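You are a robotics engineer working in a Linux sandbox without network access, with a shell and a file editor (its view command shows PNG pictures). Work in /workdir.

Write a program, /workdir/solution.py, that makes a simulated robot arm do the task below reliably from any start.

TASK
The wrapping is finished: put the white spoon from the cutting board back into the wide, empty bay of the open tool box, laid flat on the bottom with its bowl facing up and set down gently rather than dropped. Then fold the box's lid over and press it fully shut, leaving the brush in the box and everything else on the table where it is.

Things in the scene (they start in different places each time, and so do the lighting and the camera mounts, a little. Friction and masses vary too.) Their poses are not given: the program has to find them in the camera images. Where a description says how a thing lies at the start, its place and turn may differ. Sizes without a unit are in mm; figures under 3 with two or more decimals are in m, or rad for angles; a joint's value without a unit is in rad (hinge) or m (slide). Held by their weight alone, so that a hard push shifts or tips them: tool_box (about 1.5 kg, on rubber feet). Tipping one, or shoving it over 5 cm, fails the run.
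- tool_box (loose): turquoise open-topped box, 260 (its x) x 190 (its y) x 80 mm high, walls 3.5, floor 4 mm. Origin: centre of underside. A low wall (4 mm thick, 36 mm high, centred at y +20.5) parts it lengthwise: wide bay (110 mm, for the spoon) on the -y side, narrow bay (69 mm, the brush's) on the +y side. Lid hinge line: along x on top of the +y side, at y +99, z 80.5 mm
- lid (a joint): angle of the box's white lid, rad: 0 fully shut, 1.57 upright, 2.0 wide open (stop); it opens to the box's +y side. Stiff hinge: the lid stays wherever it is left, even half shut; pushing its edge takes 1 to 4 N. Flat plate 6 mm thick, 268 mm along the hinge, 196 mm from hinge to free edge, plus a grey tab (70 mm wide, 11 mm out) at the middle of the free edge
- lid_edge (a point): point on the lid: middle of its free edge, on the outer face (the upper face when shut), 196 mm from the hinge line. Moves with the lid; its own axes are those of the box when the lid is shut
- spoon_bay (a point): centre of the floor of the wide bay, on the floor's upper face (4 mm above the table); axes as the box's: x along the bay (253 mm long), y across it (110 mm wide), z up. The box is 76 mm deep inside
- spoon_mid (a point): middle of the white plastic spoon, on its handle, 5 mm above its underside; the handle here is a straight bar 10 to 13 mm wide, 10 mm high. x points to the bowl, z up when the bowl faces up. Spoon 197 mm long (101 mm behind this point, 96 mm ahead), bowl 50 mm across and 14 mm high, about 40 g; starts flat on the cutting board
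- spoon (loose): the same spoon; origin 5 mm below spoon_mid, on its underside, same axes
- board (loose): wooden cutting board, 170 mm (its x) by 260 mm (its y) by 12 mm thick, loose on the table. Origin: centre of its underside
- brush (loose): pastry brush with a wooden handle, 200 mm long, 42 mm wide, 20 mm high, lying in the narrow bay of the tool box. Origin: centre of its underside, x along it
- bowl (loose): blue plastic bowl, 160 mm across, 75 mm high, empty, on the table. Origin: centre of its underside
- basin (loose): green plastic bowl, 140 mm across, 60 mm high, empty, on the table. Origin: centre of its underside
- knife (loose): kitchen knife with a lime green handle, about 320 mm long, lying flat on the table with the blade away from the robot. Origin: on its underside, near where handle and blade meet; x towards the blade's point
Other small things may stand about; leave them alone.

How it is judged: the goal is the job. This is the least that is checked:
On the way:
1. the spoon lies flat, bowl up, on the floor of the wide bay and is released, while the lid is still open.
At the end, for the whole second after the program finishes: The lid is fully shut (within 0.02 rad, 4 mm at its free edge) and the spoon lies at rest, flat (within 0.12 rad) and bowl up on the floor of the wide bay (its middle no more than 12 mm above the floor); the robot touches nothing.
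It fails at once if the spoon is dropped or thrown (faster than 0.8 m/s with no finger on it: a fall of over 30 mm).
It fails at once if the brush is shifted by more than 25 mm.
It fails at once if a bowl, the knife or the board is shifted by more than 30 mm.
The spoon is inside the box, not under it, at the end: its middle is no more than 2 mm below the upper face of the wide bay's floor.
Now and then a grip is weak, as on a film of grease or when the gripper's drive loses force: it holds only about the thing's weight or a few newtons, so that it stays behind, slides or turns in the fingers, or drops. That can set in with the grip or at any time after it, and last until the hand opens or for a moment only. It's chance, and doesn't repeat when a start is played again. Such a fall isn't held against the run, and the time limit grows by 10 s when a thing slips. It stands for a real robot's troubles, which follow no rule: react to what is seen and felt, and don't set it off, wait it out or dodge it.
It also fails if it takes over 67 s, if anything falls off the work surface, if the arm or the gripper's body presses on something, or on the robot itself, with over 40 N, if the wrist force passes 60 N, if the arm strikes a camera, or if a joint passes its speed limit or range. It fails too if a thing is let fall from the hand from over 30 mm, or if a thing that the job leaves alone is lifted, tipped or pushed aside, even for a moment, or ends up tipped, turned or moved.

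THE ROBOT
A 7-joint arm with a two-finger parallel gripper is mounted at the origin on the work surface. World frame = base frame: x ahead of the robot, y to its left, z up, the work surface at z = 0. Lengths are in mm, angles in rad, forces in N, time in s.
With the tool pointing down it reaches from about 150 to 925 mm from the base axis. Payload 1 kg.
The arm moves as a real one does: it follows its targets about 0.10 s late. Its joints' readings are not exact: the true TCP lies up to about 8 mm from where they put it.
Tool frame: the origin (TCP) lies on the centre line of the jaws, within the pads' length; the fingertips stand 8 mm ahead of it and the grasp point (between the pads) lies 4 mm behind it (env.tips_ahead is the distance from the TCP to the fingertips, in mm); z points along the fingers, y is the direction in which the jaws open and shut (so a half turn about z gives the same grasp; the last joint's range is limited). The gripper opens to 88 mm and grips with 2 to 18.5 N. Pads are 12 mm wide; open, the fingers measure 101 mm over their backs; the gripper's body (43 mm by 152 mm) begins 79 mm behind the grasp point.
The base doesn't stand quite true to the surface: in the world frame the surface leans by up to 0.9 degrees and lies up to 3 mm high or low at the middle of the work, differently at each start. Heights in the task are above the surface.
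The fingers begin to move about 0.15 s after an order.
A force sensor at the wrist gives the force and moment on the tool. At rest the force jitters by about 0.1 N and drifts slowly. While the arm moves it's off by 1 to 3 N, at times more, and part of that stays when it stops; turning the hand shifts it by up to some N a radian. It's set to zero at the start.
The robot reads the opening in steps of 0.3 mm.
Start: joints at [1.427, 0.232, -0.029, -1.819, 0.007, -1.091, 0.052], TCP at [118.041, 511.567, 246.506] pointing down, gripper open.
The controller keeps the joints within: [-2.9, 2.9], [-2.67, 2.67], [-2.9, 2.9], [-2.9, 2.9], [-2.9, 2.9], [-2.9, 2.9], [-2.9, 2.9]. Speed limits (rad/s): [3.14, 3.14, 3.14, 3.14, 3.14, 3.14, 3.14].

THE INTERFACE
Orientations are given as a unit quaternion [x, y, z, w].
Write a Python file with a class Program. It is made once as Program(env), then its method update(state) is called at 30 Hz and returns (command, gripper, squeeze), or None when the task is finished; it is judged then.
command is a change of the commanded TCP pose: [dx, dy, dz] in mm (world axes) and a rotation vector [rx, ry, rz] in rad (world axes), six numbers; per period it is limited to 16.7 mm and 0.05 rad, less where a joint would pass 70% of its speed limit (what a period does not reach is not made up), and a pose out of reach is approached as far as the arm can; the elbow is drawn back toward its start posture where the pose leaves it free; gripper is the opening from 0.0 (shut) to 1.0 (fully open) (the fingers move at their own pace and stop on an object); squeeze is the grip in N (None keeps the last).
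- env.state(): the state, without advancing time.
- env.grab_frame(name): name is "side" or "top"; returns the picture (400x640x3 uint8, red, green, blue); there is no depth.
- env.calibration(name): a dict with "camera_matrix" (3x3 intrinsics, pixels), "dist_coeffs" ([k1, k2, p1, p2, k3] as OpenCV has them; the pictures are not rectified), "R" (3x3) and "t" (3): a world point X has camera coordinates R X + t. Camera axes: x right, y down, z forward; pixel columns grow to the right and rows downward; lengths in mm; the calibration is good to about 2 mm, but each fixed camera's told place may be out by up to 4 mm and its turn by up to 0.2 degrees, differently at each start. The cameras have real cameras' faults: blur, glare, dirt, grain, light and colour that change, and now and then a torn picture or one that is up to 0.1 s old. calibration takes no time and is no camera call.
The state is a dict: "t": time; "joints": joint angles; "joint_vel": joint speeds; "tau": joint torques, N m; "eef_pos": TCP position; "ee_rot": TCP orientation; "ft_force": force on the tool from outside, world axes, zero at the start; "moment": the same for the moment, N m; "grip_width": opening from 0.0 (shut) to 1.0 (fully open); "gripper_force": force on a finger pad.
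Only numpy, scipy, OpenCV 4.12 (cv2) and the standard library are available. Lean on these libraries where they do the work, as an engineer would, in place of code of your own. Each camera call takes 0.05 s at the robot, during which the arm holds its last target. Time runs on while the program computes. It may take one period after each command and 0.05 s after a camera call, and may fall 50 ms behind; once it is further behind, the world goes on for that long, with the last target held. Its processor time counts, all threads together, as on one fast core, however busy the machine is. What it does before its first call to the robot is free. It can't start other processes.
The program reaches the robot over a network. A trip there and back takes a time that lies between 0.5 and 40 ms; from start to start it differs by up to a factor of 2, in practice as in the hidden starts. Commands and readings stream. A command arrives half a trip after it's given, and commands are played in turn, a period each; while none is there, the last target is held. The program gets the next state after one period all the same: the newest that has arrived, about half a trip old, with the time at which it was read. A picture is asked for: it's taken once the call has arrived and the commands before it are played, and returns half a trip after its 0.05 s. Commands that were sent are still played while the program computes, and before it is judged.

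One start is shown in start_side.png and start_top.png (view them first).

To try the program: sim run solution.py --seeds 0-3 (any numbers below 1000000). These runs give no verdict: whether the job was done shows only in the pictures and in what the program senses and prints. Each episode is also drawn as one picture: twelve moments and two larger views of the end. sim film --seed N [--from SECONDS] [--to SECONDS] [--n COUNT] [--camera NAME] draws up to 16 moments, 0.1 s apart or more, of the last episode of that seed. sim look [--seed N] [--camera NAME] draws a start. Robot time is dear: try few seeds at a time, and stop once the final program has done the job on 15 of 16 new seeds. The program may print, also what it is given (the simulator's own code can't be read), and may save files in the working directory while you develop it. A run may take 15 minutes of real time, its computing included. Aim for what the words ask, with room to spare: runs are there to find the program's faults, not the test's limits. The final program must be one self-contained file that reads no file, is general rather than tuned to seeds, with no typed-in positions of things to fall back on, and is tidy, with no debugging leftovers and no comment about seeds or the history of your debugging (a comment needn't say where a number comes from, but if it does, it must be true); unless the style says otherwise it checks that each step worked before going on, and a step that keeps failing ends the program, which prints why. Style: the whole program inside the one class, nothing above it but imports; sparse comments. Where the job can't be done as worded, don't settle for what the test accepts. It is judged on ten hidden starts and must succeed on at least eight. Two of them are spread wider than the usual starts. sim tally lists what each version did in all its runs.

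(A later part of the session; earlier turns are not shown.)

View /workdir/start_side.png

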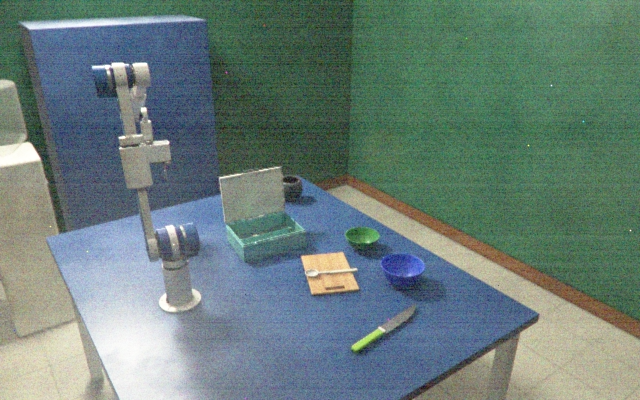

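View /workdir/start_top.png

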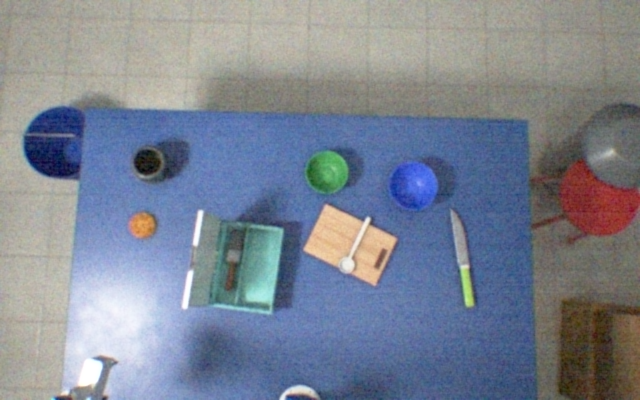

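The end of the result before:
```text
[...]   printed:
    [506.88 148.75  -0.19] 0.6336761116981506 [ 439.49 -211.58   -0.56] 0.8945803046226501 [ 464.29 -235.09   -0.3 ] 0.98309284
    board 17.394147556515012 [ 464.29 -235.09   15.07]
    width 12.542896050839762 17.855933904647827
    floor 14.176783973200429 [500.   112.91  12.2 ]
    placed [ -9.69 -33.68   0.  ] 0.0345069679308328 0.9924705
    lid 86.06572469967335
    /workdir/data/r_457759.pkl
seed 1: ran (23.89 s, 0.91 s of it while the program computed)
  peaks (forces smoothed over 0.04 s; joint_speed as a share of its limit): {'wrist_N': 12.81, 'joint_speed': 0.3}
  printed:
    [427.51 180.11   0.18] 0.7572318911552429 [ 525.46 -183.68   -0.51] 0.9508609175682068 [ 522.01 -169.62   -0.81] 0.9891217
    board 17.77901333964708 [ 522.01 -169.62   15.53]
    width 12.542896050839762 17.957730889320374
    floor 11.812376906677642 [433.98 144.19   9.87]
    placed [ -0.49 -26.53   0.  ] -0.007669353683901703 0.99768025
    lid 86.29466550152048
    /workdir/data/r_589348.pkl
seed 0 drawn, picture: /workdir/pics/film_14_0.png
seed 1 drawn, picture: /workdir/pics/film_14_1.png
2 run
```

View /workdir/pics/film_14_0.png

```bash
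cd /workdir; cat > pl.py <<'E'
import pickle,sys,cv2,numpy as np
out=[]
for f in sys.argv[1:]:
    L=pickle.load(open(f'data/r_{f}.pkl','rb'))['log'];g=lambda k:np.array([l[k] for l in L]);t=g('t')
    S=[('z,width',np.c_[g('eef_pos')[:,2]-8,g('grip_width')*88*4,g('gripper_force')*10],0,350),('F',g('ft_force'),-8,14),('M',g('moment'),-.5,.5),('err',g('eef_pos')-[0,0,8]-g('target'),-5,5)]
    for n,Y,lo,hi in S:
        im=np.full((220,1800,3),255,'u1');X=t/t[-1]*1790
        for s in range(int(t[-1])+1): x=int(s/t[-1]*1790);cv2.line(im,(x,0),(x,220),(225,)*3);cv2.putText(im,str(s),(x,215),0,.4,(0,0,0))
        y=int(hi/(hi-lo)*219);cv2.line(im,(0,y),(1800,y),(150,)*3)
        for y,c in zip(Y.T,[(0,0,255),(0,150,0),(255,0,0)]): cv2.polylines(im,[np.c_[X,(hi-y)/(hi-lo)*219].astype('i4')],False,c,1,cv2.LINE_AA)
        cv2.putText(im,f'{n} {lo}..{hi}',(5,15),0,.5,(0,0,0));im[0]=0;out.append(im)
cv2.imwrite('m.png',np.vstack(out))
E
python pl.py 457759 589348
```

View /workdir/m.png

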